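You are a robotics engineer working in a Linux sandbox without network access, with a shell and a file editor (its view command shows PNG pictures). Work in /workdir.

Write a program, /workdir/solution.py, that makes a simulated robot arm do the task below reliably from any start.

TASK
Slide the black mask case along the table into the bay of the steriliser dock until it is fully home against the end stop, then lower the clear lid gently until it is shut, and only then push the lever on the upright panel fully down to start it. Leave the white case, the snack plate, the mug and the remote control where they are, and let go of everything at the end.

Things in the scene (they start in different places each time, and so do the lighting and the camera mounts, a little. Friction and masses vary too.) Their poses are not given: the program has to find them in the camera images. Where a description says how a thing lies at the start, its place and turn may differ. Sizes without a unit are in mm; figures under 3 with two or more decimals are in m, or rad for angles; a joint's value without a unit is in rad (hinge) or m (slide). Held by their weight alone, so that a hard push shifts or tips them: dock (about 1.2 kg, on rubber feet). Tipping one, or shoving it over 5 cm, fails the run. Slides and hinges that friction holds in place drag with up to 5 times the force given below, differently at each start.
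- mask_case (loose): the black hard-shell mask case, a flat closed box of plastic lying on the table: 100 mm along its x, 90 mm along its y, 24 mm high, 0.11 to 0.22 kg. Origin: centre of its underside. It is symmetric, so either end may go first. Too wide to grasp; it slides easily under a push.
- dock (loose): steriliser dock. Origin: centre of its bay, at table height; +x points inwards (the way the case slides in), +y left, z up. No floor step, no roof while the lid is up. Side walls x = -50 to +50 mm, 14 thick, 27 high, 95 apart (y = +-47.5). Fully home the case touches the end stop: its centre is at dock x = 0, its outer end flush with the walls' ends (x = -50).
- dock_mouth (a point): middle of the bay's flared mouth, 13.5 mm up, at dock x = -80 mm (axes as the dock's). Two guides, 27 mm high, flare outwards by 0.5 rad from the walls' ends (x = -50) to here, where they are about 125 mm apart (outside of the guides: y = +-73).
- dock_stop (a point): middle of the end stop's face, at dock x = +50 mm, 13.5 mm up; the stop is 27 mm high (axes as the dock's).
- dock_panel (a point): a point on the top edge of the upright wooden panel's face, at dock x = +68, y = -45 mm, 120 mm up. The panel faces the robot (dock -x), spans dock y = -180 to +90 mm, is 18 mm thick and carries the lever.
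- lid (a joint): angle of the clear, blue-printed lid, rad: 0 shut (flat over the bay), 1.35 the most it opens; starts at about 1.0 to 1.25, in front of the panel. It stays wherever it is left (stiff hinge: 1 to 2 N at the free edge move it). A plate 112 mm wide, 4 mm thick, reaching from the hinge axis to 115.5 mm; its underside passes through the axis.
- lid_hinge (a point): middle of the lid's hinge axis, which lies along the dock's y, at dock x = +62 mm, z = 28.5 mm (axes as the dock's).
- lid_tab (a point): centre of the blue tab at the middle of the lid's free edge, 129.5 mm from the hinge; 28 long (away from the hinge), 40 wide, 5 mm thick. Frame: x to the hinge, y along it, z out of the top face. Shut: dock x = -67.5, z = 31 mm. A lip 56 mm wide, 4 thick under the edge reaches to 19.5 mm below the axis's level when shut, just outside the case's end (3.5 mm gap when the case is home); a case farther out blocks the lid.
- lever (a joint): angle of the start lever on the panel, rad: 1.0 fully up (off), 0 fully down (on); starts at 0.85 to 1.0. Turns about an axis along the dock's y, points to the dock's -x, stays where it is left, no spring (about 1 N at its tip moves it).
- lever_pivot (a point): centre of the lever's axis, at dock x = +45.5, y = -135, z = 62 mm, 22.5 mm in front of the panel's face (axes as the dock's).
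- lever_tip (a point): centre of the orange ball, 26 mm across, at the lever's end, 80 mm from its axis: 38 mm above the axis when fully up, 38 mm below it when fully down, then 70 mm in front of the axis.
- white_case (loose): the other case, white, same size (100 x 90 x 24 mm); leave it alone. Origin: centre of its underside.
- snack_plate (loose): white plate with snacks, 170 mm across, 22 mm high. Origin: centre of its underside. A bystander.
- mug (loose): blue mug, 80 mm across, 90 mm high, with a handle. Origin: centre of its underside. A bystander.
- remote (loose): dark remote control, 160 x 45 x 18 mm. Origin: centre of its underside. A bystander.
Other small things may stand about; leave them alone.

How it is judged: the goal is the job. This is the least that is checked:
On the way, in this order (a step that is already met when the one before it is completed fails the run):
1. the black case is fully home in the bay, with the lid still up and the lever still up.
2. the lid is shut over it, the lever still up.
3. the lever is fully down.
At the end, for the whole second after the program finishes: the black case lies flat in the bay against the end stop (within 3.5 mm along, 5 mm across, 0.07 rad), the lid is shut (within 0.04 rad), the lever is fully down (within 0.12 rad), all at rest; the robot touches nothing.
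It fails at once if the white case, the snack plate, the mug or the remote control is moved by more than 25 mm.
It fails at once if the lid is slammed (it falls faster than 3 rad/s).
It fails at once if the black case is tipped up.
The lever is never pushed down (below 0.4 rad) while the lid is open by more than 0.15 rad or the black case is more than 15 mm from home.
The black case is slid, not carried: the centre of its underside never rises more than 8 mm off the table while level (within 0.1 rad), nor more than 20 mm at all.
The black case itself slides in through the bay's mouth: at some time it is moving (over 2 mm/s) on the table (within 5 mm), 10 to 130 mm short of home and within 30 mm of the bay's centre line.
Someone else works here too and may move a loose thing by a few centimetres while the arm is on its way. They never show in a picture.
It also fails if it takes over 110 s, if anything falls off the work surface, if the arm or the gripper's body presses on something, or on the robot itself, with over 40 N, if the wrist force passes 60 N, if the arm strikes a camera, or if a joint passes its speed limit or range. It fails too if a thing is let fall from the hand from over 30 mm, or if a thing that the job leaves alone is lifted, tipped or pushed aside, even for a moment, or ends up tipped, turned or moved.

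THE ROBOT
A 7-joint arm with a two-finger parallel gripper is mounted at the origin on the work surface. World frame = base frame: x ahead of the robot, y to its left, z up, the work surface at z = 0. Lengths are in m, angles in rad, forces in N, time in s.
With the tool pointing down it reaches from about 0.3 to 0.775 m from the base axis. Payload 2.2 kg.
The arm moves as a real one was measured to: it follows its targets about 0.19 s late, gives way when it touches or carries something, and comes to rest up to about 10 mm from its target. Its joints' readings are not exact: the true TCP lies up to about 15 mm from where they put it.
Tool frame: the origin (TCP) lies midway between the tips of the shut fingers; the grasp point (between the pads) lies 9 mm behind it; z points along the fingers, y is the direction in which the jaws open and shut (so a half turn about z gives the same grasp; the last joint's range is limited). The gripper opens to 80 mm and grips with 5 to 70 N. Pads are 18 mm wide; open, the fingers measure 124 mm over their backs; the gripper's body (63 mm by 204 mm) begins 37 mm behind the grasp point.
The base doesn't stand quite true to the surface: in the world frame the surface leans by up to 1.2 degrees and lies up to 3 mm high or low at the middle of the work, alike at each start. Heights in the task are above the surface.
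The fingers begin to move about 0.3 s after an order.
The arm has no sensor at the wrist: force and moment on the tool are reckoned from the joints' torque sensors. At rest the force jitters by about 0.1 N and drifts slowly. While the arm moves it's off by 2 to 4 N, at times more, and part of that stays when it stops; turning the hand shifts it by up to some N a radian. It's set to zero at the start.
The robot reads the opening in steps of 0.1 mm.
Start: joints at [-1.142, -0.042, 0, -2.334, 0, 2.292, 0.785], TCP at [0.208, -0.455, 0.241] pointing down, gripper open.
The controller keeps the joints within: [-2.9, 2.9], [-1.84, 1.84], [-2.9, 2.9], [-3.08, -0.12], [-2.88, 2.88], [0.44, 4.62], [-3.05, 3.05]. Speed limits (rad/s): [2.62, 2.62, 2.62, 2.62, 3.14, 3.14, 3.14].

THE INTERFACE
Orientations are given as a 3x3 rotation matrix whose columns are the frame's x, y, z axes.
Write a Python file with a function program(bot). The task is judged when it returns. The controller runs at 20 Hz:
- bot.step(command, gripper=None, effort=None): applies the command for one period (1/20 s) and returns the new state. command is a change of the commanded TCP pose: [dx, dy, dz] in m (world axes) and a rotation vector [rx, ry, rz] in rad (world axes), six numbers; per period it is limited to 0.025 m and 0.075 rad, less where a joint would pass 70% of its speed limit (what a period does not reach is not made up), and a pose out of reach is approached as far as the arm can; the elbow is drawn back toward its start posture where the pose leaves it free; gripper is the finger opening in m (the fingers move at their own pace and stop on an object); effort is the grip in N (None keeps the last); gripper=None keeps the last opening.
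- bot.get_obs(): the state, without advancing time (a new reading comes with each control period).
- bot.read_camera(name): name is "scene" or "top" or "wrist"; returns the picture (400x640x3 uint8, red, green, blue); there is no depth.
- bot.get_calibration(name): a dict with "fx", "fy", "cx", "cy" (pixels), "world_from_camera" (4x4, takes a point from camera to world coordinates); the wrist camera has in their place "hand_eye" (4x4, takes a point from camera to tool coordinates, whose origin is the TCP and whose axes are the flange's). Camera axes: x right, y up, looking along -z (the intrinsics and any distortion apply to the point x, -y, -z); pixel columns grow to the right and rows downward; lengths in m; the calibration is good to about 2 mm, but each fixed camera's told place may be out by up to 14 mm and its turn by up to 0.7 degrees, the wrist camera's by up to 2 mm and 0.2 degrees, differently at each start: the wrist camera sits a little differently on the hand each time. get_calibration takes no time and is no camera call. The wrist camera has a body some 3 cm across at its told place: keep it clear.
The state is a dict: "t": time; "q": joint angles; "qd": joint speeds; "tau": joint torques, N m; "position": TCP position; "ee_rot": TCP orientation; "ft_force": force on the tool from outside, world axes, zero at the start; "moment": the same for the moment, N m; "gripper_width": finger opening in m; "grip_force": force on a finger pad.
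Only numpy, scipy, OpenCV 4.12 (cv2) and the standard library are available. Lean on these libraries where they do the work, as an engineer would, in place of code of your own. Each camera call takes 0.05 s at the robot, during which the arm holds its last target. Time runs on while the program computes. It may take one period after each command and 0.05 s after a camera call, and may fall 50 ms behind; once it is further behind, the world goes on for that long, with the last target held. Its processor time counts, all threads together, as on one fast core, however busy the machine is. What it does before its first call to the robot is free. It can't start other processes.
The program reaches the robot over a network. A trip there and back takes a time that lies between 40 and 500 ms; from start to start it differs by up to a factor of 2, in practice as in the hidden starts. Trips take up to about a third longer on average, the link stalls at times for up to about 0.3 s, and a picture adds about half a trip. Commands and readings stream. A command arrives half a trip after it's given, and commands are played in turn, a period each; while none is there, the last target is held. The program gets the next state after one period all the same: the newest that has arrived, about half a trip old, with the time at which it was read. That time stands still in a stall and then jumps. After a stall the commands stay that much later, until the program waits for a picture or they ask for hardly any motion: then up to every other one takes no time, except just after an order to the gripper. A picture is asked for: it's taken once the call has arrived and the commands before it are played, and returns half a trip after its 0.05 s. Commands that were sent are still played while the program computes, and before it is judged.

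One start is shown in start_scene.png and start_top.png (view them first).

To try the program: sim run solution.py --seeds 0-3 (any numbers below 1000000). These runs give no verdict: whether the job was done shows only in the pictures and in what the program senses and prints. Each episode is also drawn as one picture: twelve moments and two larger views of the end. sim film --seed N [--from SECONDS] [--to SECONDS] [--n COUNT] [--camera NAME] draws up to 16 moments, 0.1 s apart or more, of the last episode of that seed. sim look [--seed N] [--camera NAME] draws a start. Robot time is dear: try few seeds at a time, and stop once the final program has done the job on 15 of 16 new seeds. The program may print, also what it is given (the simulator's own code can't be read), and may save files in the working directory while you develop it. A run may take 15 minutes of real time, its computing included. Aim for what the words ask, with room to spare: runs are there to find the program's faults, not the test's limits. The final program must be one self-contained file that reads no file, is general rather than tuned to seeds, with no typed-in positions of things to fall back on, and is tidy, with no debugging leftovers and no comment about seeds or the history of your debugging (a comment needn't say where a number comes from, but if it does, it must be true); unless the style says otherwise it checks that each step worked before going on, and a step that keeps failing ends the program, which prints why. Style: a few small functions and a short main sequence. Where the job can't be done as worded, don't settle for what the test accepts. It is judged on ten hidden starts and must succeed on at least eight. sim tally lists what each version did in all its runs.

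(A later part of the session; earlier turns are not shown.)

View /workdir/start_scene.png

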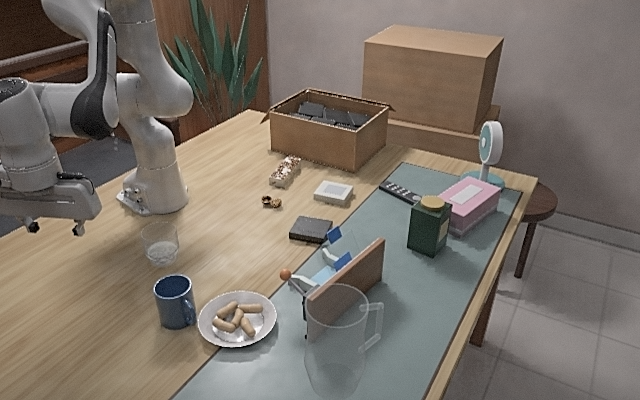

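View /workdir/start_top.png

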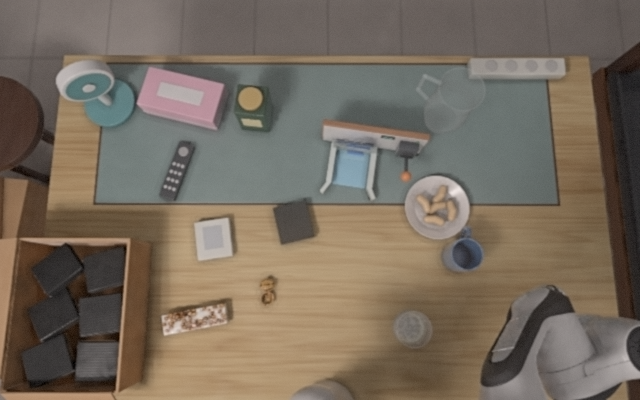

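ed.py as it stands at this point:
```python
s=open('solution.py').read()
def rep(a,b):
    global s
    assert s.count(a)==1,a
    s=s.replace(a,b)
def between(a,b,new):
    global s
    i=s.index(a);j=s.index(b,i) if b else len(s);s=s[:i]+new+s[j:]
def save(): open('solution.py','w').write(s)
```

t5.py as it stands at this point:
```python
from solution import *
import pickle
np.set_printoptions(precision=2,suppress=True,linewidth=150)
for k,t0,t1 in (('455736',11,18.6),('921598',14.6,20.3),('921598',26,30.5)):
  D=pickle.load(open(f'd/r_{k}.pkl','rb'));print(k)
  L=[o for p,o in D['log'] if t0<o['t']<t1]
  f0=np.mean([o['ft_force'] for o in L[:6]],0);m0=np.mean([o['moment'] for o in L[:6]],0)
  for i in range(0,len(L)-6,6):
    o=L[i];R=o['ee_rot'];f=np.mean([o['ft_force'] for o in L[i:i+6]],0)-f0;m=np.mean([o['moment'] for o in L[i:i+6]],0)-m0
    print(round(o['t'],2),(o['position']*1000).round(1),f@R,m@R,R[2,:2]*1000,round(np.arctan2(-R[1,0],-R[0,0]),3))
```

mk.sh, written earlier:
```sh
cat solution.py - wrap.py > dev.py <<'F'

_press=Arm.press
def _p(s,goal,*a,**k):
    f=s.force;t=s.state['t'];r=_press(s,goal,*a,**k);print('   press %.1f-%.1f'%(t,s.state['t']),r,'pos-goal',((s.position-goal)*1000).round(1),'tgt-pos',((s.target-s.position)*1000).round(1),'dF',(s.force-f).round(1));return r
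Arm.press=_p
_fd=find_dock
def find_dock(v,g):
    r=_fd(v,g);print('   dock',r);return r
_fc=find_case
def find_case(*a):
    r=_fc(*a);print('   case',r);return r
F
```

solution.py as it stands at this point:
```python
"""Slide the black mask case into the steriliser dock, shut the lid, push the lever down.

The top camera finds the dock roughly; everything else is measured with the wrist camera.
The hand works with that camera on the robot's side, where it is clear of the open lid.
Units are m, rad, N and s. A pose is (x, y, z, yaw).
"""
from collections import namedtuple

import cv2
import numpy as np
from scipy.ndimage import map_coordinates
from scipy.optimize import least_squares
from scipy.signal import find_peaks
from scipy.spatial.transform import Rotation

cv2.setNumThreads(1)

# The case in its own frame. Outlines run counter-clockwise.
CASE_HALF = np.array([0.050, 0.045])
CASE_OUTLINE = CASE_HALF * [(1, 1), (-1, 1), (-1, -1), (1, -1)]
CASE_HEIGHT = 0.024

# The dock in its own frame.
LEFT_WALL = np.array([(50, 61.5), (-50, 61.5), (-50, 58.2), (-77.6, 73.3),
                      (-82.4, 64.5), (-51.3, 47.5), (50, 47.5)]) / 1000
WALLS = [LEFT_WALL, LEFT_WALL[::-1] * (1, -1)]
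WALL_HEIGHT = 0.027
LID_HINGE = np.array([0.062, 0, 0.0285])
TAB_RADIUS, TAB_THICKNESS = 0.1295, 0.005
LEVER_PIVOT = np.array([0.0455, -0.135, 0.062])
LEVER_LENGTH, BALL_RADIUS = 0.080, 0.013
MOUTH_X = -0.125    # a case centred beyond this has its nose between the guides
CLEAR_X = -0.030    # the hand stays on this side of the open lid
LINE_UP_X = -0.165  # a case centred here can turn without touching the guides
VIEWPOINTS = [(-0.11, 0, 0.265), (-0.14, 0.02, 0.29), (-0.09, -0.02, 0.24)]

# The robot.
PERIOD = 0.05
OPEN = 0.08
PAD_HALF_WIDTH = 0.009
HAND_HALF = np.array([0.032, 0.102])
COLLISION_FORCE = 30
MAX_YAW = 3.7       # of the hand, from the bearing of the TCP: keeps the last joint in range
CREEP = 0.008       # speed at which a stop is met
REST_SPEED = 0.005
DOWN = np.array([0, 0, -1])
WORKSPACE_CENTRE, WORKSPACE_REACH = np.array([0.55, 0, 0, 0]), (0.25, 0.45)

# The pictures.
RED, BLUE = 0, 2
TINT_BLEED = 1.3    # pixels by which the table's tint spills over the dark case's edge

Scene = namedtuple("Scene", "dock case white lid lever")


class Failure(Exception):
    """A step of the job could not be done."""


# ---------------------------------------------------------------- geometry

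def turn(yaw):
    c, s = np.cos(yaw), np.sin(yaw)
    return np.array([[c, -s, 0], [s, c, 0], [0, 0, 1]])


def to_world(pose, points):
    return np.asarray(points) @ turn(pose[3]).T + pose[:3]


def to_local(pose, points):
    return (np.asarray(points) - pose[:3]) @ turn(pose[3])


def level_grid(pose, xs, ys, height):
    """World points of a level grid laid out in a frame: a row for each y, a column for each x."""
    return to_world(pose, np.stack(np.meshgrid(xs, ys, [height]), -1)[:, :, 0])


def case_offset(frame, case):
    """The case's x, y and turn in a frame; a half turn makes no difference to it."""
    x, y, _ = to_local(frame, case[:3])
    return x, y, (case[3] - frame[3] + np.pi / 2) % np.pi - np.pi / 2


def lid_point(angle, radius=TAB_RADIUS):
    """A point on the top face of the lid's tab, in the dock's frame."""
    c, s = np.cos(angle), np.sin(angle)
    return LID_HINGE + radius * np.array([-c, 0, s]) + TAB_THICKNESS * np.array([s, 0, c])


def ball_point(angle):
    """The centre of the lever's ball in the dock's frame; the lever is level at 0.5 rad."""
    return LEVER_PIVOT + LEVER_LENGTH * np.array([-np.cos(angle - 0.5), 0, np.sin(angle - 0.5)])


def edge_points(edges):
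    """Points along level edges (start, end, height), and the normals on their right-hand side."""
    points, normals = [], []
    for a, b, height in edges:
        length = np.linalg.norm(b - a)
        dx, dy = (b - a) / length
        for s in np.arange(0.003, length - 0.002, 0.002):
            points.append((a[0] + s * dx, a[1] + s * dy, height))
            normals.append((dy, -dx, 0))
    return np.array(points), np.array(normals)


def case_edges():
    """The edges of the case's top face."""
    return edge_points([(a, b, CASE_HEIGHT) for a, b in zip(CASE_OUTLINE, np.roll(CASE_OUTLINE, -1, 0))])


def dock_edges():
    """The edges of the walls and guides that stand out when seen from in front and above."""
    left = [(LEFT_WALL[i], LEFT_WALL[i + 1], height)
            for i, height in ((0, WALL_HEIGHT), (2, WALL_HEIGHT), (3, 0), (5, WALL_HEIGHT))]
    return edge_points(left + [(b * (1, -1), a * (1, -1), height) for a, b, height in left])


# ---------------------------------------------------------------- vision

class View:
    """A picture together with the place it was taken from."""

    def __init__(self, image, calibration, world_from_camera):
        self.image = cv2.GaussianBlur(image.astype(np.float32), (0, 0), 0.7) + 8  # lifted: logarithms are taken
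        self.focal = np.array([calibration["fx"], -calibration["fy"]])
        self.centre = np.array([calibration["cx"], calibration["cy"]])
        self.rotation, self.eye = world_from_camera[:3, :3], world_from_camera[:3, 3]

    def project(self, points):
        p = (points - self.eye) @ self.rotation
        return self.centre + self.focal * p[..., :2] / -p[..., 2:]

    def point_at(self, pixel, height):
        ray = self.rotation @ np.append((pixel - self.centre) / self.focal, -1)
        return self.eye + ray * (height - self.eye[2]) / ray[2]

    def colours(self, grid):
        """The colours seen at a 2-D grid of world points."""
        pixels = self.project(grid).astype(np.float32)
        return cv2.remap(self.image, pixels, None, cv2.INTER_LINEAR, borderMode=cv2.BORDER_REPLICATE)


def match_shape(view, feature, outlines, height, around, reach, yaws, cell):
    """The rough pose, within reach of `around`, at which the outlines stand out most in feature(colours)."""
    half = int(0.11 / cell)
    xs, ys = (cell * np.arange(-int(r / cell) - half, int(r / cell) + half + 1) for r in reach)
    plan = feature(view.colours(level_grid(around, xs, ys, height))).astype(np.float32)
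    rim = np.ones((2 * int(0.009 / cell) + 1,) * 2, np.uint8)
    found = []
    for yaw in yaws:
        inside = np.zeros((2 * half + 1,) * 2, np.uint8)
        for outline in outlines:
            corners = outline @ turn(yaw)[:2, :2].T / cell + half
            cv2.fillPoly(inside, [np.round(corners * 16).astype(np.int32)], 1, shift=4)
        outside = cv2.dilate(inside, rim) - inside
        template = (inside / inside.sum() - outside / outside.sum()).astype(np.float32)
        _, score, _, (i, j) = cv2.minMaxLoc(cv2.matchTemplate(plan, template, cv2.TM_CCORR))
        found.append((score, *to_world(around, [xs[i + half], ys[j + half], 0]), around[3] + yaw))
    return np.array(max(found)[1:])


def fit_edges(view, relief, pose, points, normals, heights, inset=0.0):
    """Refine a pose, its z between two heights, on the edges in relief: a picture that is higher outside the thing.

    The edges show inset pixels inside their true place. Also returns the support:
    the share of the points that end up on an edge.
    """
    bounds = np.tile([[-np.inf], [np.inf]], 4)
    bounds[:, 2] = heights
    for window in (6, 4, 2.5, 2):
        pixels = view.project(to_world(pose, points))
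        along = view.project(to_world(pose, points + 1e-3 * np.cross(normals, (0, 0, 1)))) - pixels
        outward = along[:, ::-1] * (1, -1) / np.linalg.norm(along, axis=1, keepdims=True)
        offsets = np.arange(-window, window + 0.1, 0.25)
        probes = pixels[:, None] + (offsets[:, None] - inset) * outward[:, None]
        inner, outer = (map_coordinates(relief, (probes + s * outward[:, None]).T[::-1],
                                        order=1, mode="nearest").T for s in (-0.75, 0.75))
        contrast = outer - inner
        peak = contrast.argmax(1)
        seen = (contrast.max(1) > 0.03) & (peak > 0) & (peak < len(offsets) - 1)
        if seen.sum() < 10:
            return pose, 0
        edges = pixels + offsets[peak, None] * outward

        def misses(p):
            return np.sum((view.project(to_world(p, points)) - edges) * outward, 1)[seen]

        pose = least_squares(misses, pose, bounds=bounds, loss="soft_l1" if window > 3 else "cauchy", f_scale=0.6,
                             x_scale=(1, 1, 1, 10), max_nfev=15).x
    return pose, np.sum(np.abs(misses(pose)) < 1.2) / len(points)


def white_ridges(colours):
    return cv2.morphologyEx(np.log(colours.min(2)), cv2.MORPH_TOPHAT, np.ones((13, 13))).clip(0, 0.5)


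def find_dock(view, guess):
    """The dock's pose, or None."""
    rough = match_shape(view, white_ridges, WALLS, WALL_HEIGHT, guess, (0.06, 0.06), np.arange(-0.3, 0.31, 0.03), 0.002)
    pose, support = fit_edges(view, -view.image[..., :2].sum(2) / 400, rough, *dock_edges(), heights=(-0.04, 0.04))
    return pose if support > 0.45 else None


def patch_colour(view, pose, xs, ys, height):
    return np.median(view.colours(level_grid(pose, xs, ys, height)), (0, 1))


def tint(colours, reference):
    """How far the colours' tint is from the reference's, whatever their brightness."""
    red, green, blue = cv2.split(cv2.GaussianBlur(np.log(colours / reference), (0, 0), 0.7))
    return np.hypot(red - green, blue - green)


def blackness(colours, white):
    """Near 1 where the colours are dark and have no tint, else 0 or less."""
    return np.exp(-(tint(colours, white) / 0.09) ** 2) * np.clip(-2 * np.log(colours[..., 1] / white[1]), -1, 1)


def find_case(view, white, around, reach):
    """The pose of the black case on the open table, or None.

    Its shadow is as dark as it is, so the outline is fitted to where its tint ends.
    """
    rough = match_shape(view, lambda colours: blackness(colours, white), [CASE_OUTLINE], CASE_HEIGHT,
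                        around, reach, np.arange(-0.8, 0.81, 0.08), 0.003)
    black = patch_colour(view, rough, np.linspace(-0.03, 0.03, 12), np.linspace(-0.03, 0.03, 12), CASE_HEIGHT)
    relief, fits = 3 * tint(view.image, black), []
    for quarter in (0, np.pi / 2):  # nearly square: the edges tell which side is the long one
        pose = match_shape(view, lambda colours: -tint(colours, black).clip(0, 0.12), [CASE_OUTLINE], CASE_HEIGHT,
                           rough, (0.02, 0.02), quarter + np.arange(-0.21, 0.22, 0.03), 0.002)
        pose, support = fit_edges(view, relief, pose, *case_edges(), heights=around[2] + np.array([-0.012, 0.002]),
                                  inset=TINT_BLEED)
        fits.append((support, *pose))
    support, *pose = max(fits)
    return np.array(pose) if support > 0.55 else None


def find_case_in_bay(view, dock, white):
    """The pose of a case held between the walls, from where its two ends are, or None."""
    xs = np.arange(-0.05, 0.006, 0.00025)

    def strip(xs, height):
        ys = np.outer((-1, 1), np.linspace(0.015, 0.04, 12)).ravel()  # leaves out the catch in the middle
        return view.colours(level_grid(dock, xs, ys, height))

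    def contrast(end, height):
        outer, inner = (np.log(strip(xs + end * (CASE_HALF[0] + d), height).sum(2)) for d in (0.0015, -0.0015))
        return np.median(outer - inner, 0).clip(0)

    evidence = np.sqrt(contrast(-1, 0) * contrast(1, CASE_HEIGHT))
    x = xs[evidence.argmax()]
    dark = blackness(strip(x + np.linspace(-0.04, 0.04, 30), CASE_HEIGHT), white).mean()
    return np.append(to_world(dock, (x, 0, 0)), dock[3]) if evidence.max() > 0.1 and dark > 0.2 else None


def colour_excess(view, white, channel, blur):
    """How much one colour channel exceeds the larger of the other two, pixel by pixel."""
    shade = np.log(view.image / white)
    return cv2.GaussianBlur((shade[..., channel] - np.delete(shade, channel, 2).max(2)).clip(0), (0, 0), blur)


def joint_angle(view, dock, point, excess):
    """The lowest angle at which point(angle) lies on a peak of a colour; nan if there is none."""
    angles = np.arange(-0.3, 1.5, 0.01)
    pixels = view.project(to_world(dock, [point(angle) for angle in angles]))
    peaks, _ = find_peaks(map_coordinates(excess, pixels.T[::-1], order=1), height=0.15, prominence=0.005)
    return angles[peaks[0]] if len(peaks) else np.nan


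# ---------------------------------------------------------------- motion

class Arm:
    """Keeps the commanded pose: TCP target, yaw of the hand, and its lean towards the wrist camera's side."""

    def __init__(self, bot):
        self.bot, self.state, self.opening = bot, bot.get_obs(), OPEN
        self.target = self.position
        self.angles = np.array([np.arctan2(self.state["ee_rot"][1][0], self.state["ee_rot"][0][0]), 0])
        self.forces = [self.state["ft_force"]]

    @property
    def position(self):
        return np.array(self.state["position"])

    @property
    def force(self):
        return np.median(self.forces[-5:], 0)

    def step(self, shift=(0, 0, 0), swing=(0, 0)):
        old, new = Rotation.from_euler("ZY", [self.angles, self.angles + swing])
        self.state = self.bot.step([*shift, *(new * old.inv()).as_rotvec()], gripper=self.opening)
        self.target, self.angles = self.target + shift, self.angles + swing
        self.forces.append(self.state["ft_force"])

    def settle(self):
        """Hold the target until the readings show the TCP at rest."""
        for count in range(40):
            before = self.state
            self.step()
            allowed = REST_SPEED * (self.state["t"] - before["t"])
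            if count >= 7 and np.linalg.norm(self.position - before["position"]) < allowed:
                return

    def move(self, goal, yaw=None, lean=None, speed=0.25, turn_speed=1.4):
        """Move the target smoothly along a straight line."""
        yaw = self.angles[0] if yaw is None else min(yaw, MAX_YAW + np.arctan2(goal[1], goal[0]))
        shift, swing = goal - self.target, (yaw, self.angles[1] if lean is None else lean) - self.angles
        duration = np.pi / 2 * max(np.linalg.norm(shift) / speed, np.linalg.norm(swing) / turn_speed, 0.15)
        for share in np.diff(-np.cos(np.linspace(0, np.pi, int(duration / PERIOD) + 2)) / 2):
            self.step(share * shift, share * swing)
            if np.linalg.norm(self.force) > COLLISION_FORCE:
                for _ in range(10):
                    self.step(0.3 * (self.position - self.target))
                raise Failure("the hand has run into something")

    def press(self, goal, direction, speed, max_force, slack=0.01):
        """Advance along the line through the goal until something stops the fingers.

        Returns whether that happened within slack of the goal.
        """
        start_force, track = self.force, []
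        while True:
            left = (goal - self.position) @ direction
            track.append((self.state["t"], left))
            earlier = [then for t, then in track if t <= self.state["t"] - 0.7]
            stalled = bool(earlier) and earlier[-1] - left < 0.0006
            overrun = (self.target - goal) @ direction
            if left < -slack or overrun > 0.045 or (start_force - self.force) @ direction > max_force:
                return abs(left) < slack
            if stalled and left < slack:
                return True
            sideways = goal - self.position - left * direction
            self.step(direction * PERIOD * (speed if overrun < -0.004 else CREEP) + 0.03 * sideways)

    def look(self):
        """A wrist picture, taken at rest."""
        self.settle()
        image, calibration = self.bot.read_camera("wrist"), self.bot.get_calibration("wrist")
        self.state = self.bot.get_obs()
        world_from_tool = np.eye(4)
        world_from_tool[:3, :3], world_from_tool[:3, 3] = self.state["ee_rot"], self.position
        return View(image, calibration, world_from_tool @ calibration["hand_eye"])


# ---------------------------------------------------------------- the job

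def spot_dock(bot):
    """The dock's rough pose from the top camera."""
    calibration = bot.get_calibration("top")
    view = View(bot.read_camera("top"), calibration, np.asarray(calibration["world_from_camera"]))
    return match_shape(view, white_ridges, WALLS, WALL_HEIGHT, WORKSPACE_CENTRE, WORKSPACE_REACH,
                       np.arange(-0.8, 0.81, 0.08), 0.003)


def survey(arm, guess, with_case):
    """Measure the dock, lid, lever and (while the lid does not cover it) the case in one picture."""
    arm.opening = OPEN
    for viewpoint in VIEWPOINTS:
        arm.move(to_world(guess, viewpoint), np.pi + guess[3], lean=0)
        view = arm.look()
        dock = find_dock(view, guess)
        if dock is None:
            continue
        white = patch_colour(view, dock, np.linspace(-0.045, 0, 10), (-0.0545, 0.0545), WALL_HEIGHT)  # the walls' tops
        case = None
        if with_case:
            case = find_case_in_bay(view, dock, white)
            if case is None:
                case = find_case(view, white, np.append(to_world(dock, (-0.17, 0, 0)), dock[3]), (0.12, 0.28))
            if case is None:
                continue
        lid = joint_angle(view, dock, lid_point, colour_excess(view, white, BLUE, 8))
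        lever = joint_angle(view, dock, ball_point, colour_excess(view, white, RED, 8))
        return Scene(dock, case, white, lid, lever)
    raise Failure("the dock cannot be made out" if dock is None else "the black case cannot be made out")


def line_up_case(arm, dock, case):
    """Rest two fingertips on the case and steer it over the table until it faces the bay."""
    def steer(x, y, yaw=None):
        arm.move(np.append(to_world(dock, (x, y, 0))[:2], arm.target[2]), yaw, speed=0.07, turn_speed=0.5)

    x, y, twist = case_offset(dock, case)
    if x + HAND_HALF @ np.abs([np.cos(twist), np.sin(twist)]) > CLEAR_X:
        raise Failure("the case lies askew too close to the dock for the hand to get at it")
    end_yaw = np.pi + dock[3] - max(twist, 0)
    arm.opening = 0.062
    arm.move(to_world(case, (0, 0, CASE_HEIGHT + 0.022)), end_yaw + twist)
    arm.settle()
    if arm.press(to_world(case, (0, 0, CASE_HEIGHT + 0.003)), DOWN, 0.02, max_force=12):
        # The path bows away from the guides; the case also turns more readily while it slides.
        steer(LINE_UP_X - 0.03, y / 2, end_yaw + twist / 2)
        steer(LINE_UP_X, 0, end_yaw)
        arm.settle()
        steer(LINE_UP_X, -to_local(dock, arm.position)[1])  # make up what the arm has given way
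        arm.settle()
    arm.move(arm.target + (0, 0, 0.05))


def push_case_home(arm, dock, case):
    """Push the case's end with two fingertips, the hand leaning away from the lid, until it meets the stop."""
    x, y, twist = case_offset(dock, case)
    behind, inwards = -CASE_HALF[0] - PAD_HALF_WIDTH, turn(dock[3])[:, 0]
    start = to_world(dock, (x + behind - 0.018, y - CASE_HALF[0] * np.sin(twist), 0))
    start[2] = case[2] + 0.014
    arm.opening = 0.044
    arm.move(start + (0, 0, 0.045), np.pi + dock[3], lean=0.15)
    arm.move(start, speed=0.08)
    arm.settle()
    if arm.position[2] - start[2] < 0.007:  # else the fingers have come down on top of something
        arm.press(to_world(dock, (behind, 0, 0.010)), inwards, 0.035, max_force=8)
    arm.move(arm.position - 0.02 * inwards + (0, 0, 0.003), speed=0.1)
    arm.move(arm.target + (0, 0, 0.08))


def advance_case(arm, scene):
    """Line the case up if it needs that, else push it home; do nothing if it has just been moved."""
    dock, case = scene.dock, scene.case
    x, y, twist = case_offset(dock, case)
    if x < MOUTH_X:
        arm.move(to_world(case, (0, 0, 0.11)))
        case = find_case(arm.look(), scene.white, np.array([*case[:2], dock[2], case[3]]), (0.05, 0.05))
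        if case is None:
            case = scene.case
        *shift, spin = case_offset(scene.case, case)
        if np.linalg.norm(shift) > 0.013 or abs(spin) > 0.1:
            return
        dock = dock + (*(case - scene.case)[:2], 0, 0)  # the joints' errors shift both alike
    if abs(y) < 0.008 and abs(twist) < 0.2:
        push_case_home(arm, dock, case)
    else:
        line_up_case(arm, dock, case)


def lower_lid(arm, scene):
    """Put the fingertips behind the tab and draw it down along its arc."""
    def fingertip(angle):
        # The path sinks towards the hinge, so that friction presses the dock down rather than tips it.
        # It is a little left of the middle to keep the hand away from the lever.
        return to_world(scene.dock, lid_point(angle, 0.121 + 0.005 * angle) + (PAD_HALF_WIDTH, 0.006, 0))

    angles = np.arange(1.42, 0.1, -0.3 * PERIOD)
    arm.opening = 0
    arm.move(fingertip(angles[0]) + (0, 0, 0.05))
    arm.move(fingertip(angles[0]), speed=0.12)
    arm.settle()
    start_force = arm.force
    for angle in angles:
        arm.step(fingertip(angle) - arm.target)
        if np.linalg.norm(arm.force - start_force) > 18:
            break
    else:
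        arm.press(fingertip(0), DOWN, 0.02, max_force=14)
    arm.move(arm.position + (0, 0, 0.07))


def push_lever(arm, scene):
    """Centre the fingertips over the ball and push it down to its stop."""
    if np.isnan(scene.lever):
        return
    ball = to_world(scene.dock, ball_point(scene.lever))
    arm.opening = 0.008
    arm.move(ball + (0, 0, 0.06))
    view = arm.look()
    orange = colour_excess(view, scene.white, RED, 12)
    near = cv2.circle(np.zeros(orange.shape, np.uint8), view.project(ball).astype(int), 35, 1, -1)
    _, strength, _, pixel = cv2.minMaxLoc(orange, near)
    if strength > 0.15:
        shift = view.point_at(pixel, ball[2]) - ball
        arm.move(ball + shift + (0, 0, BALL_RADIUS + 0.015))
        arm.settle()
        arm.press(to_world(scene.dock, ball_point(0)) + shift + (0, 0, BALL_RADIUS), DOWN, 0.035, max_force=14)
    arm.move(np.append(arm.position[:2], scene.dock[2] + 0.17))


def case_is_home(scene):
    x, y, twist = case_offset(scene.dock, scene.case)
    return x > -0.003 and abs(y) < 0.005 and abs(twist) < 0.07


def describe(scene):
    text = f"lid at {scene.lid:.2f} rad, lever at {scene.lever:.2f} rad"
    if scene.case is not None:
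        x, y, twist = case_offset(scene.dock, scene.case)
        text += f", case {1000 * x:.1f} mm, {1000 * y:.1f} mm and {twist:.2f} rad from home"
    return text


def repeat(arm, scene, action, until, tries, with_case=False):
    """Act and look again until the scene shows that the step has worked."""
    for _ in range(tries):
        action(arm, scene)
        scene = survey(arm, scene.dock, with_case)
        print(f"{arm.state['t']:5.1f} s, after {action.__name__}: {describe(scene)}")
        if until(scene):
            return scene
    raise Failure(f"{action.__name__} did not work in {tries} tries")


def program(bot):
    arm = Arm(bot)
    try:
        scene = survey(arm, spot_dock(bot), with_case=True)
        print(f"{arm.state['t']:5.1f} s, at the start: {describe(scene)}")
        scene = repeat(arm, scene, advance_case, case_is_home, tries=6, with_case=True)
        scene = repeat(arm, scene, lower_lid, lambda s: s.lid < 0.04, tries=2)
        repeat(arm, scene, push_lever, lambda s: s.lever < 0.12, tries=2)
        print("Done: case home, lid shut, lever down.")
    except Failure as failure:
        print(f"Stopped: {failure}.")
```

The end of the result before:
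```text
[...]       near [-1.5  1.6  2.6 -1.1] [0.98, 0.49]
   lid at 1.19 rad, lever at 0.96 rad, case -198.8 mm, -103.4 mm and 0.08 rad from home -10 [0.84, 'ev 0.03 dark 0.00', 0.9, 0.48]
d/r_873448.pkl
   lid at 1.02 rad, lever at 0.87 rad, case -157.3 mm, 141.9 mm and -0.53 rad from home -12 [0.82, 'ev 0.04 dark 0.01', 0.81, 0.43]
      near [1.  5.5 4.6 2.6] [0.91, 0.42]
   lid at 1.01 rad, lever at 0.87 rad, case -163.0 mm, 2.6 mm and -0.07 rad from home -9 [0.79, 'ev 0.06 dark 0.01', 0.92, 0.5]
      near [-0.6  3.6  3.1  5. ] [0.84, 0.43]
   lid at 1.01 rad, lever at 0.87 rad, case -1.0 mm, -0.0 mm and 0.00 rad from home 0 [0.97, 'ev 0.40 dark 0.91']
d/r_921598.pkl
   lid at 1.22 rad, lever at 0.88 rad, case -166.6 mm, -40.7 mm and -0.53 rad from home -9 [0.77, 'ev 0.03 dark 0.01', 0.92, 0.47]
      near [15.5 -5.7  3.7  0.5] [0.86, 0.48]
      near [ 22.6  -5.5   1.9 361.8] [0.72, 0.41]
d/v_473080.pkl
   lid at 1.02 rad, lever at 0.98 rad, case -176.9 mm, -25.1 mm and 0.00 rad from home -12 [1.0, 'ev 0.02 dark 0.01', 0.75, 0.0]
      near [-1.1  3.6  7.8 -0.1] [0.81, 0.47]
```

```bash
cd /workdir; python3 - <<'E' &&
from ed import *
rep('[(-0.11, 0, 0.265), (-0.14, 0.02, 0.29), (-0.09, -0.02, 0.24)]','[(-0.125, -0.02, 0.26), (-0.14, 0.02, 0.29), (-0.10, 0, 0.24)]  # of the TCP, tried in turn')
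rep('np.median(outer - inner, 0).clip(0)','np.median(outer - inner, 0).clip(0.05)  # one clear end will do')
save()
E
sh mk.sh && sim run dev.py --seeds 100,103,104,105 | grep -vE "^ +(dock|case) "
```

```text
seed 100: ran (80.92 s, 2.72 s of it while the program computed)
  peaks (forces smoothed over 0.04 s; joint_speed as a share of its limit): {'wrist_N': 10.9, 'joint_speed': 0.38}
  printed:
    id 464995
      5.9 s, at the start: lid at 1.15 rad, lever at 0.88 rad, case -196.8 mm, -61.2 mm and 0.25 rad from home
       press 9.4-12.2 True pos-goal [-0.3  0.7  0.5] tgt-pos [  3.9  -4.  -12.5] dF [-1.5  0.8  4.7]
     17.6 s, after advance_case: lid at 1.14 rad, lever at 0.87 rad, case -177.1 mm, -4.6 mm and 0.32 rad from home
       press 21.2-24.0 True pos-goal [-0.4 -0.3  0.1] tgt-pos [  4.6   1.1 -12.5] dF [-0.9  0.4  6.3]
     28.9 s, after advance_case: lid at 1.14 rad, lever at 0.87 rad, case -174.1 mm, -1.6 mm and 0.25 rad from home
       press 32.5-35.3 True pos-goal [-0.4 -0.2 -0.3] tgt-pos [  4.6   0.7 -12.5] dF [-1.5  0.7  6.9]
     40.4 s, after advance_case: lid at 1.14 rad, lever at 0.87 rad, case -172.5 mm, -1.5 mm and 0.19 rad from home
       press 44.9-52.1 True pos-goal [-0.4  0.2 -0.7] tgt-pos [12.   0.5 -3.5] dF [-5.6 -0.7 -0.2]
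     55.2 s, after advance_case: lid at 1.14 rad, lever at 0.88 rad, case 0.3 mm, 0.0 mm and 0.00 rad from home
       press 62.1-65.2 True pos-goal [-1.1  1.5 -1.6] tgt-pos [  1.7  -4.7 -15.2] dF [-1.6  1.   4. ]
     68.1 s, after lower_lid: lid at -0.02 rad, lever at 0.87 rad
       press 71.3-76.0 True pos-goal [ 0.2  0.1 -1. ] tgt-pos [  7.9  -0.5 -14.7] dF [-3.9 -0.6  5.8]
     79.4 s, after push_lever: lid at -0.02 rad, lever at 0.05 rad
    Done: case home, lid shut, lever down.
seed 103: ran (59.28 s, 1.64 s of it while the program computed)
  peaks (forces smoothed over 0.04 s; joint_speed as a share of its limit): {'wrist_N': 11.0, 'joint_speed': 0.38}; upsets: ['mask_case was moved 18 mm at 4.1 s']
  printed:
    id 466840
      5.8 s, at the start: lid at 1.05 rad, lever at 0.81 rad, case -143.2 mm, -20.1 mm and 0.32 rad from home
       press 9.6-12.7 True pos-goal [-0.4  0.1 -2.2] tgt-pos [  4.9  -1.5 -12.6] dF [-2.1 -0.1  5.2]
     18.6 s, after advance_case: lid at 1.04 rad, lever at 0.89 rad, case -165.0 mm, -3.9 mm and 0.07 rad from home
       press 23.2-30.3 True pos-goal [ 0.5  0.8 -0.5] tgt-pos [12.4 -0.9 -3.7] dF [-4.5  0.5  1.3]
     33.3 s, after advance_case: lid at 1.04 rad, lever at 0.89 rad, case 0.0 mm, -0.0 mm and 0.00 rad from home
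       press 40.3-43.4 True pos-goal [-1.1 -2.  -1.3] tgt-pos [  1.6   6.9 -15.2] dF [-3.  -2.8  3.3]
     46.4 s, after lower_lid: lid at -0.03 rad, lever at 0.88 rad
       press 49.7-54.3 True pos-goal [ 0.3  0.1 -0.7] tgt-pos [  7.2  -1.7 -15.1] dF [-1.3 -1.2  4.6]
     57.7 s, after push_lever: lid at -0.02 rad, lever at 0.03 rad
    Done: case home, lid shut, lever down.
seed 104: ran (47.44 s, 1.1 s of it while the program computed)
  peaks (forces smoothed over 0.04 s; joint_speed as a share of its limit): {'wrist_N': 8.63, 'joint_speed': 0.54}
  printed:
    id 576606
      5.6 s, at the start: lid at 1.12 rad, lever at nan rad, case -228.3 mm, -1.4 mm and -0.06 rad from home
       press 10.0-18.6 True pos-goal [-0.9 -0.2 -0.8] tgt-pos [10.6 -0.3 -3.4] dF [-4.3  1.4  0.5]
     21.4 s, after advance_case: lid at 1.11 rad, lever at 0.97 rad, case 0.5 mm, -0.0 mm and 0.00 rad from home
       press 28.4-31.8 True pos-goal [-1.3 -0.2 -2.2] tgt-pos [  2.2   0.7 -17. ] dF [-1.9  0.3  2.8]
     34.4 s, after lower_lid: lid at -0.02 rad, lever at 0.97 rad
       press 37.5-42.7 True pos-goal [ 0.8  0.4 -2.5] tgt-pos [  7.4  -3.1 -16. ] dF [-4.5  0.3  7.8]
     45.9 s, after push_lever: lid at -0.03 rad, lever at 0.03 rad
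    Done: case home, lid shut, lever down.
seed 105: ran (62.3 s, 2.17 s of it while the program computed)
  peaks (forces smoothed over 0.04 s; joint_speed as a share of its limit): {'wrist_N': 11.42, 'joint_speed': 0.36}; upsets: ['mask_case was moved 29 mm at 7.2 s']
  printed:
    id 447011
      6.0 s, at the start: lid at 1.11 rad, lever at 0.96 rad, case -192.2 mm, 33.5 mm and -0.06 rad from home
     10.3 s, after advance_case: lid at 1.10 rad, lever at 0.97 rad, case -167.8 mm, 49.1 mm and -0.06 rad from home
       press 14.3-17.1 True pos-goal [-0.1 -0.1 -1. ] tgt-pos [  4.1   0.3 -11.8] dF [-0.1 -0.4  5.4]
     22.4 s, after advance_case: lid at 1.11 rad, lever at 0.97 rad, case -161.3 mm, 2.2 mm and 0.02 rad from home
       press 26.8-33.6 True pos-goal [ 0.1  0.4 -0.5] tgt-pos [11.4  0.7 -3.5] dF [-5.4  0.1  1.2]
     36.6 s, after advance_case: lid at 1.10 rad, lever at 0.96 rad, case 1.0 mm, 0.0 mm and 0.00 rad from home
       press 43.5-46.9 True pos-goal [ 0.3  1.3 -0.6] tgt-pos [ -2.4  -4.4 -18.3] dF [-2.   0.2  4.6]
     49.8 s, after lower_lid: lid at -0.04 rad, lever at 0.96 rad
       press 52.9-57.8 True pos-goal [ 0.3 -0.9 -0.5] tgt-pos [  8.5   2.9 -16.4] dF [-3.  -0.7  6.2]
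     60.8 s, after push_lever: lid at -0.06 rad, lever at 0.05 rad
    Done: case home, lid shut, lever down.
seed 100 drawn, picture: /workdir/pics/film_30_100.png
seed 103 drawn, picture: /workdir/pics/film_30_103.png
seed 104 drawn, picture: /workdir/pics/film_30_104.png
seed 105 drawn, picture: /workdir/pics/film_30_105.png
4 run
```

```bash
cd /workdir; cat > t5.py <<'E'
from solution import *
import pickle
np.set_printoptions(precision=2,suppress=True,linewidth=150)
for k,t0,t1 in (('464995',10.3,16.3),('464995',22.1,27.5),('466840',10.6,17),('135666',9.8,16)):
  D=pickle.load(open(f'd/r_{k}.pkl','rb'));print(k)
  L=[o for p,o in D['log'] if t0<o['t']<t1]
  f0=np.mean([o['ft_force'] for o in L[:6]],0);m0=np.mean([o['moment'] for o in L[:6]],0)
  for i in range(0,len(L)-6,6):
    o=L[i+3];R=o['ee_rot'];f=np.mean([o['ft_force'] for o in L[i:i+6]],0)-f0;m=np.mean([o['moment'] for o in L[i:i+6]],0)-m0
    print(round(o['t'],2),(o['position']*1000).round(2),f@R,m@R,R[2,:2]*1000,round(np.arctan2(-R[1,0],-R[0,0]),3))
E
python3 t5.py
```

```text
464995
10.49 [440.99 -67.39  39.6 ] [0. 0. 0.] [0. 0. 0.] [12.01  9.96] 0.107
10.8 [441.93 -68.01  35.84] [-0.    0.01 -0.17] [-0.01 -0.01  0.  ] [12.82 10.1 ] 0.107
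11.1 [442.62 -68.45  33.76] [ 0.34  0.58 -0.35] [-0.04  0.01 -0.02] [12.71  9.97] 0.107
11.4 [443.04 -68.8   31.39] [ 0.13  0.6  -0.7 ] [-0.02  0.04  0.  ] [12.76  9.91] 0.107
11.7 [443.48 -68.93  30.77] [ 0.45  1.17 -1.98] [-0.03  0.16  0.03] [11.76  9.63] 0.107
11.99 [443.9  -69.04  30.68] [ 1.08  1.26 -3.33] [-0.    0.28  0.04] [9.58 9.02] 0.107
12.3 [444.37 -69.18  30.6 ] [ 1.83  1.23 -5.06] [0.03 0.39 0.06] [7.16 8.32] 0.107
12.6 [444.72 -69.27  30.56] [ 2.2   0.92 -6.15] [0.14 0.49 0.06] [5.41 7.82] 0.107
12.9 [446.5  -65.22  30.3 ] [ 0.96 -2.58 -4.57] [0.71 0.19 0.  ] [0.45 3.1 ] 0.081
13.2 [448.75 -46.72  29.92] [ 0.57 -3.54 -5.78] [0.8  0.1  0.01] [-1.7   0.03] 0.029
13.5 [449.15 -41.77  29.86] [ 0.62 -3.82 -4.52] [ 0.79  0.07 -0.01] [-2.57 -0.83] 0.005
13.79 [452.1  -30.44  29.84] [ 0.24 -3.13 -3.53] [0.7  0.13 0.03] [-4.78  0.09] -0.04
14.09 [463.17 -14.22  29.86] [ 0.19 -2.86 -4.14] [0.71 0.18 0.04] [-15.7    1.32] -0.093
14.4 [468.51  -8.7   29.88] [ 1.47 -3.06 -4.94] [0.73 0.31 0.02] [-21.29   1.68] -0.117
14.7 [468.64  -8.7   29.89] [ 1.56 -3.18 -4.79] [0.73 0.29 0.01] [-21.43   1.76] -0.12
15.0 [468.91  -8.12  29.89] [ 1.22 -3.6  -4.4 ] [ 0.83  0.19 -0.01] [-21.7    1.86] -0.122
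15.3 [469.14  -7.53  29.89] [ 1.13 -3.7  -4.12] [ 0.83  0.19 -0.01] [-21.93   1.94] -0.123
15.6 [468.9   -6.78  31.13] [ 0.82 -2.35  0.95] [0.37 0.15 0.01] [-14.55   1.59] -0.125
15.9 [474.39  -3.28  62.13] [-0.82  0.15  2.64] [0.09 0.03 0.02] [-9.34  5.06] -0.125
464995
22.29 [454.29 -10.3   38.72] [0. 0. 0.] [0. 0. 0.] [13.86  4.42] 0.118
22.6 [455.35 -10.23  35.44] [ 0.05 -0.38  0.03] [0.02 0.   0.01] [14.44  4.45] 0.119
22.9 [456.06 -10.16  33.29] [ 0.09 -0.27 -0.58] [ 0.   -0.01  0.  ] [14.32  4.41] 0.119
23.18 [456.49 -10.11  31.02] [ 0.43  0.16 -1.67] [-0.    0.05  0.  ] [14.39  4.39] 0.119
23.5 [456.94 -10.1   30.21] [ 1.12  0.41 -3.08] [0.01 0.18 0.02] [13.6   4.25] 0.119
23.8 [457.33 -10.11  30.13] [ 1.74  0.43 -4.63] [0.06 0.31 0.03] [11.62  3.94] 0.119
24.1 [457.74 -10.13  30.07] [ 2.37  0.64 -6.06] [0.11 0.43 0.04] [9.51 3.6 ] 0.119
24.38 [458.09 -10.14  30.03] [ 2.13  0.79 -6.59] [0.09 0.35 0.  ] [7.76 3.31] 0.117
24.69 [459.06 -10.06  29.64] [-1.94  0.27 -9.16] [ 0.34 -0.4  -0.13] [-11.81   1.  ] 0.037
24.98 [456.45 -10.22  29.58] [-3.18  0.22 -8.69] [ 0.37 -0.49 -0.1 ] [-17.98   1.29] -0.024
25.3 [459.13  -9.77  29.78] [ 1.1  -0.31 -5.27] [ 0.53  0.25 -0.04] [-21.08   2.78] -0.12
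25.6 [467.9   -7.1   29.88] [ 2.74 -0.45 -6.72] [ 0.58  0.48 -0.03] [-23.91   4.15] -0.185
25.9 [468.93  -6.91  29.9 ] [ 2.56 -0.68 -6.53] [ 0.63  0.45 -0.04] [-23.9    4.42] -0.194
26.2 [469.05  -6.92  29.91] [ 2.18 -0.95 -6.43] [ 0.69  0.38 -0.05] [-24.01   4.51] -0.197
26.49 [469.16  -6.91  29.91] [ 1.96 -1.4  -6.36] [ 0.76  0.34 -0.06] [-24.12   4.6 ] -0.2
26.8 [469.4   -6.77  30.16] [ 1.32 -0.4  -1.91] [ 0.35  0.19 -0.05] [-20.98   4.35] -0.202
27.1 [474.1   -2.21  55.69] [0.17 0.77 2.52] [ 0.07  0.09 -0.04] [-6.96  8.29] -0.202
466840
10.77 [496.21 -26.74  40.79] [0. 0. 0.] [0. 0. 0.] [15.28  7.11] -0.089
11.05 [497.23 -27.01  38.41] [ 0.33 -0.06 -0.03] [ 0.01  0.06 -0.05] [15.39  6.77] -0.088
11.37 [497.98 -27.2   36.07] [ 0.68 -0.09 -0.41] [-0.02  0.14 -0.1 ] [15.3   6.41] -0.088
11.67 [498.49 -27.35  33.65] [ 0.66  0.01 -0.31] [-0.02  0.14 -0.11] [15.37  6.13] -0.087
11.95 [498.87 -27.45  31.39] [ 0.84 -0.37 -1.21] [ 0.05  0.2  -0.1 ] [15.41  5.9 ] -0.087
12.26 [499.32 -27.5   31.04] [ 1.48 -0.45 -2.32] [ 0.16  0.3  -0.1 ] [14.54  5.5 ] -0.087
12.57 [499.64 -27.54  30.97] [ 1.98 -0.27 -3.93] [ 0.22  0.4  -0.09] [12.88  5.14] -0.087
12.85 [499.97 -27.59  30.91] [ 2.45 -0.32 -5.12] [ 0.32  0.49 -0.09] [11.22  4.85] -0.086
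13.16 [500.2  -27.62  30.87] [ 2.58 -0.08 -6.13] [ 0.35  0.53 -0.08] [10.02  4.29] -0.086
13.45 [500.28 -27.51  30.54] [  0.08  -0.91 -10.05] [ 0.6   0.05 -0.18] [-1.83  1.67] -0.095
13.77 [490.63 -23.99  30.17] [-4.26 -1.83 -9.84] [ 0.89 -0.85  0.03] [-17.92   0.74] -0.144
14.07 [472.73 -18.07  29.82] [-3.95 -1.26 -8.61] [ 0.9  -0.88  0.06] [-16.96   2.42] -0.194
14.32 [464.46 -15.81  29.66] [-3.37 -0.77 -7.59] [ 0.79 -0.78  0.03] [-14.78   2.76] -0.214
14.67 [464.58 -14.7   29.81] [-1.77 -2.33 -4.2 ] [ 0.92 -0.4   0.03] [-14.9    4.09] -0.277
14.96 [474.16 -10.49  30.02] [ 0.98 -2.98 -4.3 ] [ 1.15  0.14 -0.14] [-21.55   7.69] -0.362
15.27 [479.44  -8.62  30.09] [ 1.39 -3.28 -5.01] [ 1.25  0.22 -0.2 ] [-22.12   8.53] -0.388
15.56 [479.56  -8.64  30.09] [ 1.17 -3.68 -4.59] [ 1.32  0.17 -0.23] [-22.22   8.62] -0.391
15.86 [479.74  -8.64  30.1 ] [ 0.91 -3.53 -4.83] [ 1.31  0.12 -0.18] [-22.38   8.77] -0.395
16.17 [479.84  -8.63  30.11] [ 0.68 -3.55 -4.08] [ 1.27  0.06 -0.18] [-22.48   8.86] -0.396
16.47 [481.24  -6.79  38.07] [-0.26 -1.77  2.74] [ 0.7  -0.19 -0.08] [-6.27  4.9 ] -0.398
16.77 [487.39  -4.69  70.23] [-0.22 -1.49  1.71] [ 0.55 -0.15 -0.08] [-8.37 10.81] -0.396
135666
9.99 [448.31  58.24  38.45] [0. 0. 0.] [0. 0. 0.] [15.49  5.81] -0.139
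10.3 [449.27  58.39  35.48] [0.23 0.05 0.36] [-0.03 -0.01  0.01] [15.83  5.48] -0.139
10.6 [449.83  58.5   33.29] [0.28 0.33 0.44] [-0.06  0.    0.03] [15.66  5.27] -0.139
10.89 [450.19  58.56  30.96] [0.08 0.27 0.28] [-0.05 -0.01  0.02] [15.68  5.06] -0.139
11.2 [450.62  58.62  29.29] [ 0.37  0.33 -1.12] [0.   0.07 0.04] [15.24  4.87] -0.139
11.37 [450.63  58.62  29.26] [ 0.91  0.15 -2.26] [0.08 0.18 0.05] [15.13  4.71] -0.139
11.8 [450.91  58.64  29.22] [ 0.82 -0.07 -3.55] [0.16 0.21 0.03] [13.65  4.72] -0.139
12.09 [451.14  58.65  29.17] [ 1.12 -0.25 -4.73] [0.24 0.29 0.04] [12.45  4.83] -0.139
12.4 [451.4   58.73  29.14] [ 1.03 -1.09 -5.81] [0.45 0.26 0.02] [11.01  4.79] -0.139
12.68 [451.66  62.37  29.05] [-1.41 -2.54 -7.17] [ 0.82 -0.23 -0.07] [4.69 5.57] -0.134
12.99 [446.8   75.36  28.87] [ -3.56  -2.69 -10.12] [ 0.98 -0.61 -0.13] [-8.35  8.67] -0.124
13.28 [436.97  87.39  28.65] [-3.81 -2.64 -9.89] [ 0.91 -0.66 -0.18] [-10.56   9.41] -0.114
13.6 [434.11  90.29  28.6 ] [-3.19 -3.53 -9.75] [ 1.04 -0.48 -0.16] [-10.22   9.26] -0.111
13.9 [435.61  98.07  28.82] [-0.25 -3.28 -4.54] [ 0.74 -0.02 -0.1 ] [-13.56  10.52] -0.102
14.2 [446.98 111.11  29.07] [ 1.2  -3.32 -4.58] [ 0.74  0.22 -0.06] [-20.33  13.33] -0.089
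14.5 [452.95 115.79  29.16] [ 2.29 -3.88 -5.73] [ 0.84  0.39 -0.05] [-20.45  13.61] -0.085
14.79 [453.   115.83  29.16] [ 2.43 -3.9  -5.88] [ 0.85  0.4  -0.05] [-20.38  13.58] -0.085
15.09 [453.65 117.04  29.18] [ 1.48 -4.41 -5.28] [ 0.93  0.21 -0.09] [-21.33  13.96] -0.084
15.4 [454.63 119.24  29.22] [ 0.88 -4.59 -4.64] [ 0.91  0.1  -0.13] [-22.53  14.48] -0.082
15.69 [454.88 120.56  35.21] [ 0.38 -2.36  2.81] [ 0.2  -0.06 -0.09] [-5.99  8.52] -0.08
```

```bash
cd /workdir; cp solution.py v1.py; python3 - <<'E' &&
from ed import *
rep('''"""Keeps the commanded pose: TCP target, yaw of the hand, and its lean towards the wrist camera's side."""''','''"""Keeps the commanded pose: the TCP's target and the hand's yaw, lean (towards its camera) and roll."""''')
rep('self.state["ee_rot"][0][0]), 0])','self.state["ee_rot"][0][0]), 0, 0])')
rep('''        self.forces = [self.state["ft_force"]]
''','''        self.forces = [self.state["ft_force"]]
        self.balanced_at = None  # while set, the hand rolls so as to keep its imbalance at this value
''')
between('    def step','        self.state = self.bot.step','''    @property
    def imbalance(self):
        """The moment that comes from one fingertip bearing more than the other, plus the sensors' drift."""
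        force, moment = np.array([self.state["ft_force"], self.state["moment"]]) @ self.state["ee_rot"]
        return moment[0] + MOMENT_ARM * force[1]

    def step(self, shift=(0, 0, 0), swing=(0, 0, 0)):
        if self.balanced_at is not None:
            roll = self.angles[2] + PERIOD * 0.05 * (self.imbalance - self.balanced_at)
            swing = (*swing[:2], np.clip(roll, -0.07, 0.07) - self.angles[2])
        old, new = Rotation.from_euler("ZYX", [self.angles, self.angles + swing])
''')
rep('else lean) - self.angles','else lean, 0) - self.angles')
rep('COLLISION_FORCE = 30\n','MOMENT_ARM = 0.19   # from the fingertips to the point about which the moment is reckoned\nCOLLISION_FORCE = 35\n')
rep('speed=0.07, turn_speed=0.5','speed=0.06, turn_speed=0.3')
rep('''    if arm.press(to_world(case, (0, 0, CASE_HEIGHT + 0.003)), DOWN, 0.02, max_force=12):
''','''    unloaded = arm.imbalance
    if arm.press(to_world(case, (0, 0, CASE_HEIGHT + 0.003)), DOWN, 0.02, max_force=12):
        arm.balanced_at = unloaded  # the case turns with the hand only while both fingertips bear on it
        arm.move(arm.target + 0.01 * DOWN, speed=0.01)
''')
rep('''        arm.settle()
    arm.move(arm.target + (0, 0, 0.05))''','''        arm.settle()
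        arm.balanced_at = None
    arm.move(arm.target + (0, 0, 0.06))''')
save()
s=open('solution.py').read()
s=s[:s.index('def program')]+'''
def program(bot):
    arm=Arm(bot);sc=survey(arm,spot_dock(bot),True);print(describe(sc))
    st=Arm.step;n=[0]
    def step(self,*a,**k):
        st(self,*a,**k);n[0]+=1
        if self.balanced_at is not None and n[0]%12==0:print('      %.2f %.3f %.4f %.1f'%(self.imbalance-self.balanced_at,self.angles[2],self.state['ee_rot'][2,1],self.force[2]))
    Arm.step=step
    for want in (0,.55,0,-.55,0):
        x,y,tw=case_offset(sc.dock,sc.case)
        # stress test: steer as if the case were turned by tw-want
        fake=sc.case-(0,0,0,want)
        line_up_case(arm,sc.dock,fake);sc=survey(arm,sc.dock,True);print(arm.state['t'],'want',want,describe(sc))
'''
open('dev.py','w').write(s+open('wrap.py').read().replace("d/r_","d/x_"))
E
sim run dev.py --seeds 100,7
```

```text
seed 100: ran (73.02 s, 1.89 s of it while the program computed)
  peaks (forces smoothed over 0.04 s; joint_speed as a share of its limit): {'wrist_N': 20.77, 'joint_speed': 0.33}
  printed:
    id 464995
    lid at 1.15 rad, lever at 0.88 rad, case -196.8 mm, -61.2 mm and 0.25 rad from home
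          0.41 0.010 0.0062 8.1
          0.49 0.024 -0.0034 10.6
          -0.10 0.038 -0.0172 14.3
          -0.49 0.022 -0.0263 14.5
          -0.58 0.005 -0.0214 14.0
          0.29 -0.001 -0.0062 12.6
          0.51 0.012 -0.0002 13.4
          0.36 0.026 -0.0055 12.9
    18.5333 want 0 lid at 1.14 rad, lever at 0.88 rad, case -160.5 mm, -0.7 mm and 0.08 rad from home
          -0.11 -0.003 -0.0035 8.1
          0.22 -0.002 -0.0015 10.5
          0.49 0.008 -0.0006 13.9
          -0.11 0.020 -0.0041 14.2
          -0.35 0.006 -0.0073 16.7
          0.69 0.016 -0.0059 18.0
          -0.62 0.011 -0.0196 15.6
          -0.71 -0.010 -0.0154 17.2
    31.5083 want 0.55 lid at 1.15 rad, lever at 0.87 rad, case -170.3 mm, -0.9 mm and 0.33 rad from home
          0.25 0.006 0.0021 8.6
          0.34 0.015 -0.0034 11.4
          0.50 0.027 -0.0109 14.5
          -0.69 0.024 -0.0209 16.2
          -0.59 0.004 -0.0162 16.5
          0.73 0.001 -0.0018 13.4
          0.55 0.019 0.0027 13.8
    43.6333 want 0 lid at 1.14 rad, lever at 0.88 rad, case -162.1 mm, -1.4 mm and 0.32 rad from home
          0.20 0.002 0.0020 8.1
          0.27 0.008 0.0014 10.1
          0.45 0.018 -0.0015 14.0
          0.33 0.030 -0.0106 15.3
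          -0.95 0.018 -0.0195 19.9
          0.50 -0.003 -0.0062 18.6
          0.65 0.015 0.0078 17.4
          0.58 0.034 0.0003 16.0
          -0.78 0.025 -0.0071 19.4
          -0.31 0.003 0.0034 14.5
          0.31 0.012 0.0128 15.9
          0.34 0.020 0.0114 16.1
    58.7667 want -0.55 lid at 1.14 rad, lever at 0.88 rad, case -157.0 mm, -3.4 mm and -0.17 rad from home
          0.26 0.006 -0.0000 9.6
          0.37 0.015 -0.0006 12.6
          0.45 0.029 -0.0080 15.4
          -0.59 0.022 -0.0171 19.0
          -0.47 0.007 -0.0156 17.4
          0.67 0.008 -0.0082 18.0
          0.24 0.021 -0.0122 14.5
    71.2667 want 0 lid at 1.14 rad, lever at 0.88 rad, case -163.6 mm, -2.0 mm and 0.02 rad from home
seed 7: ran (71.58 s, 1.47 s of it while the program computed)
  peaks (forces smoothed over 0.04 s; joint_speed as a share of its limit): {'wrist_N': 21.36, 'joint_speed': 0.28}
  printed:
    id 135666
    lid at 1.18 rad, lever at 0.83 rad, case -161.6 mm, -60.1 mm and -0.07 rad from home
          0.25 0.003 0.0044 7.8
          0.28 0.011 0.0018 9.8
          0.31 0.020 -0.0016 11.7
          -0.42 0.020 -0.0062 14.2
          -0.63 0.004 -0.0070 13.9
          0.60 0.010 0.0030 18.5
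          0.34 0.027 0.0053 14.0
          -0.45 0.032 -0.0036 13.0
          -0.84 0.010 -0.0069 14.8
    18.7583 want 0 lid at 1.18 rad, lever at 0.85 rad, case -161.3 mm, -3.0 mm and 0.03 rad from home
          -0.32 -0.007 -0.0018 6.2
          -0.31 -0.017 0.0077 9.1
          0.43 -0.014 0.0107 13.2
          0.68 0.000 0.0105 15.4
          0.65 0.019 0.0089 16.0
          -0.55 0.023 0.0020 15.3
          -0.49 0.006 -0.0020 10.9
          0.44 0.012 0.0028 14.7
          0.42 0.025 0.0009 14.8
    31.4583 want 0.55 lid at 1.18 rad, lever at 0.85 rad, case -164.2 mm, 2.9 mm and 0.22 rad from home
          0.08 0.001 -0.0006 7.9
          0.17 0.005 -0.0012 10.4
          0.04 0.010 -0.0026 13.6
          -0.00 0.005 -0.0023 14.3
          0.52 0.017 0.0071 17.5
          -0.06 0.028 0.0021 13.7
          -0.55 0.014 0.0008 15.4
    43.125 want 0 lid at 1.18 rad, lever at 0.84 rad, case -162.4 mm, 2.6 mm and 0.07 rad from home
          0.29 0.005 0.0019 6.1
          0.35 0.015 -0.0001 8.6
          -0.29 0.017 -0.0049 11.8
          -0.26 0.007 -0.0041 12.9
          0.66 0.013 0.0072 14.9
          0.10 0.032 0.0043 17.3
          -0.63 0.021 0.0023 18.2
          0.57 0.018 0.0145 14.1
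          -0.27 0.029 0.0109 13.6
          -0.34 0.018 0.0108 13.8
    56.775 want -0.55 lid at 1.18 rad, lever at 0.85 rad, case -162.0 mm, 5.1 mm and -0.32 rad from home
          -0.28 -0.005 -0.0008 6.2
          -0.21 -0.015 0.0035 8.0
          0.46 -0.011 0.0074 13.1
          0.54 0.004 0.0078 15.5
          0.56 0.023 0.0112 17.7
          -0.19 0.038 0.0012 18.4
          -0.71 0.021 -0.0119 14.5
          -0.66 -0.001 -0.0089 13.9
    69.8417 want 0 lid at 1.18 rad, lever at 0.84 rad, case -161.3 mm, 0.9 mm and -0.30 rad from home
seed 7 drawn, picture: /workdir/pics/film_32_7.png
seed 100 drawn, picture: /workdir/pics/film_32_100.png
2 run
```

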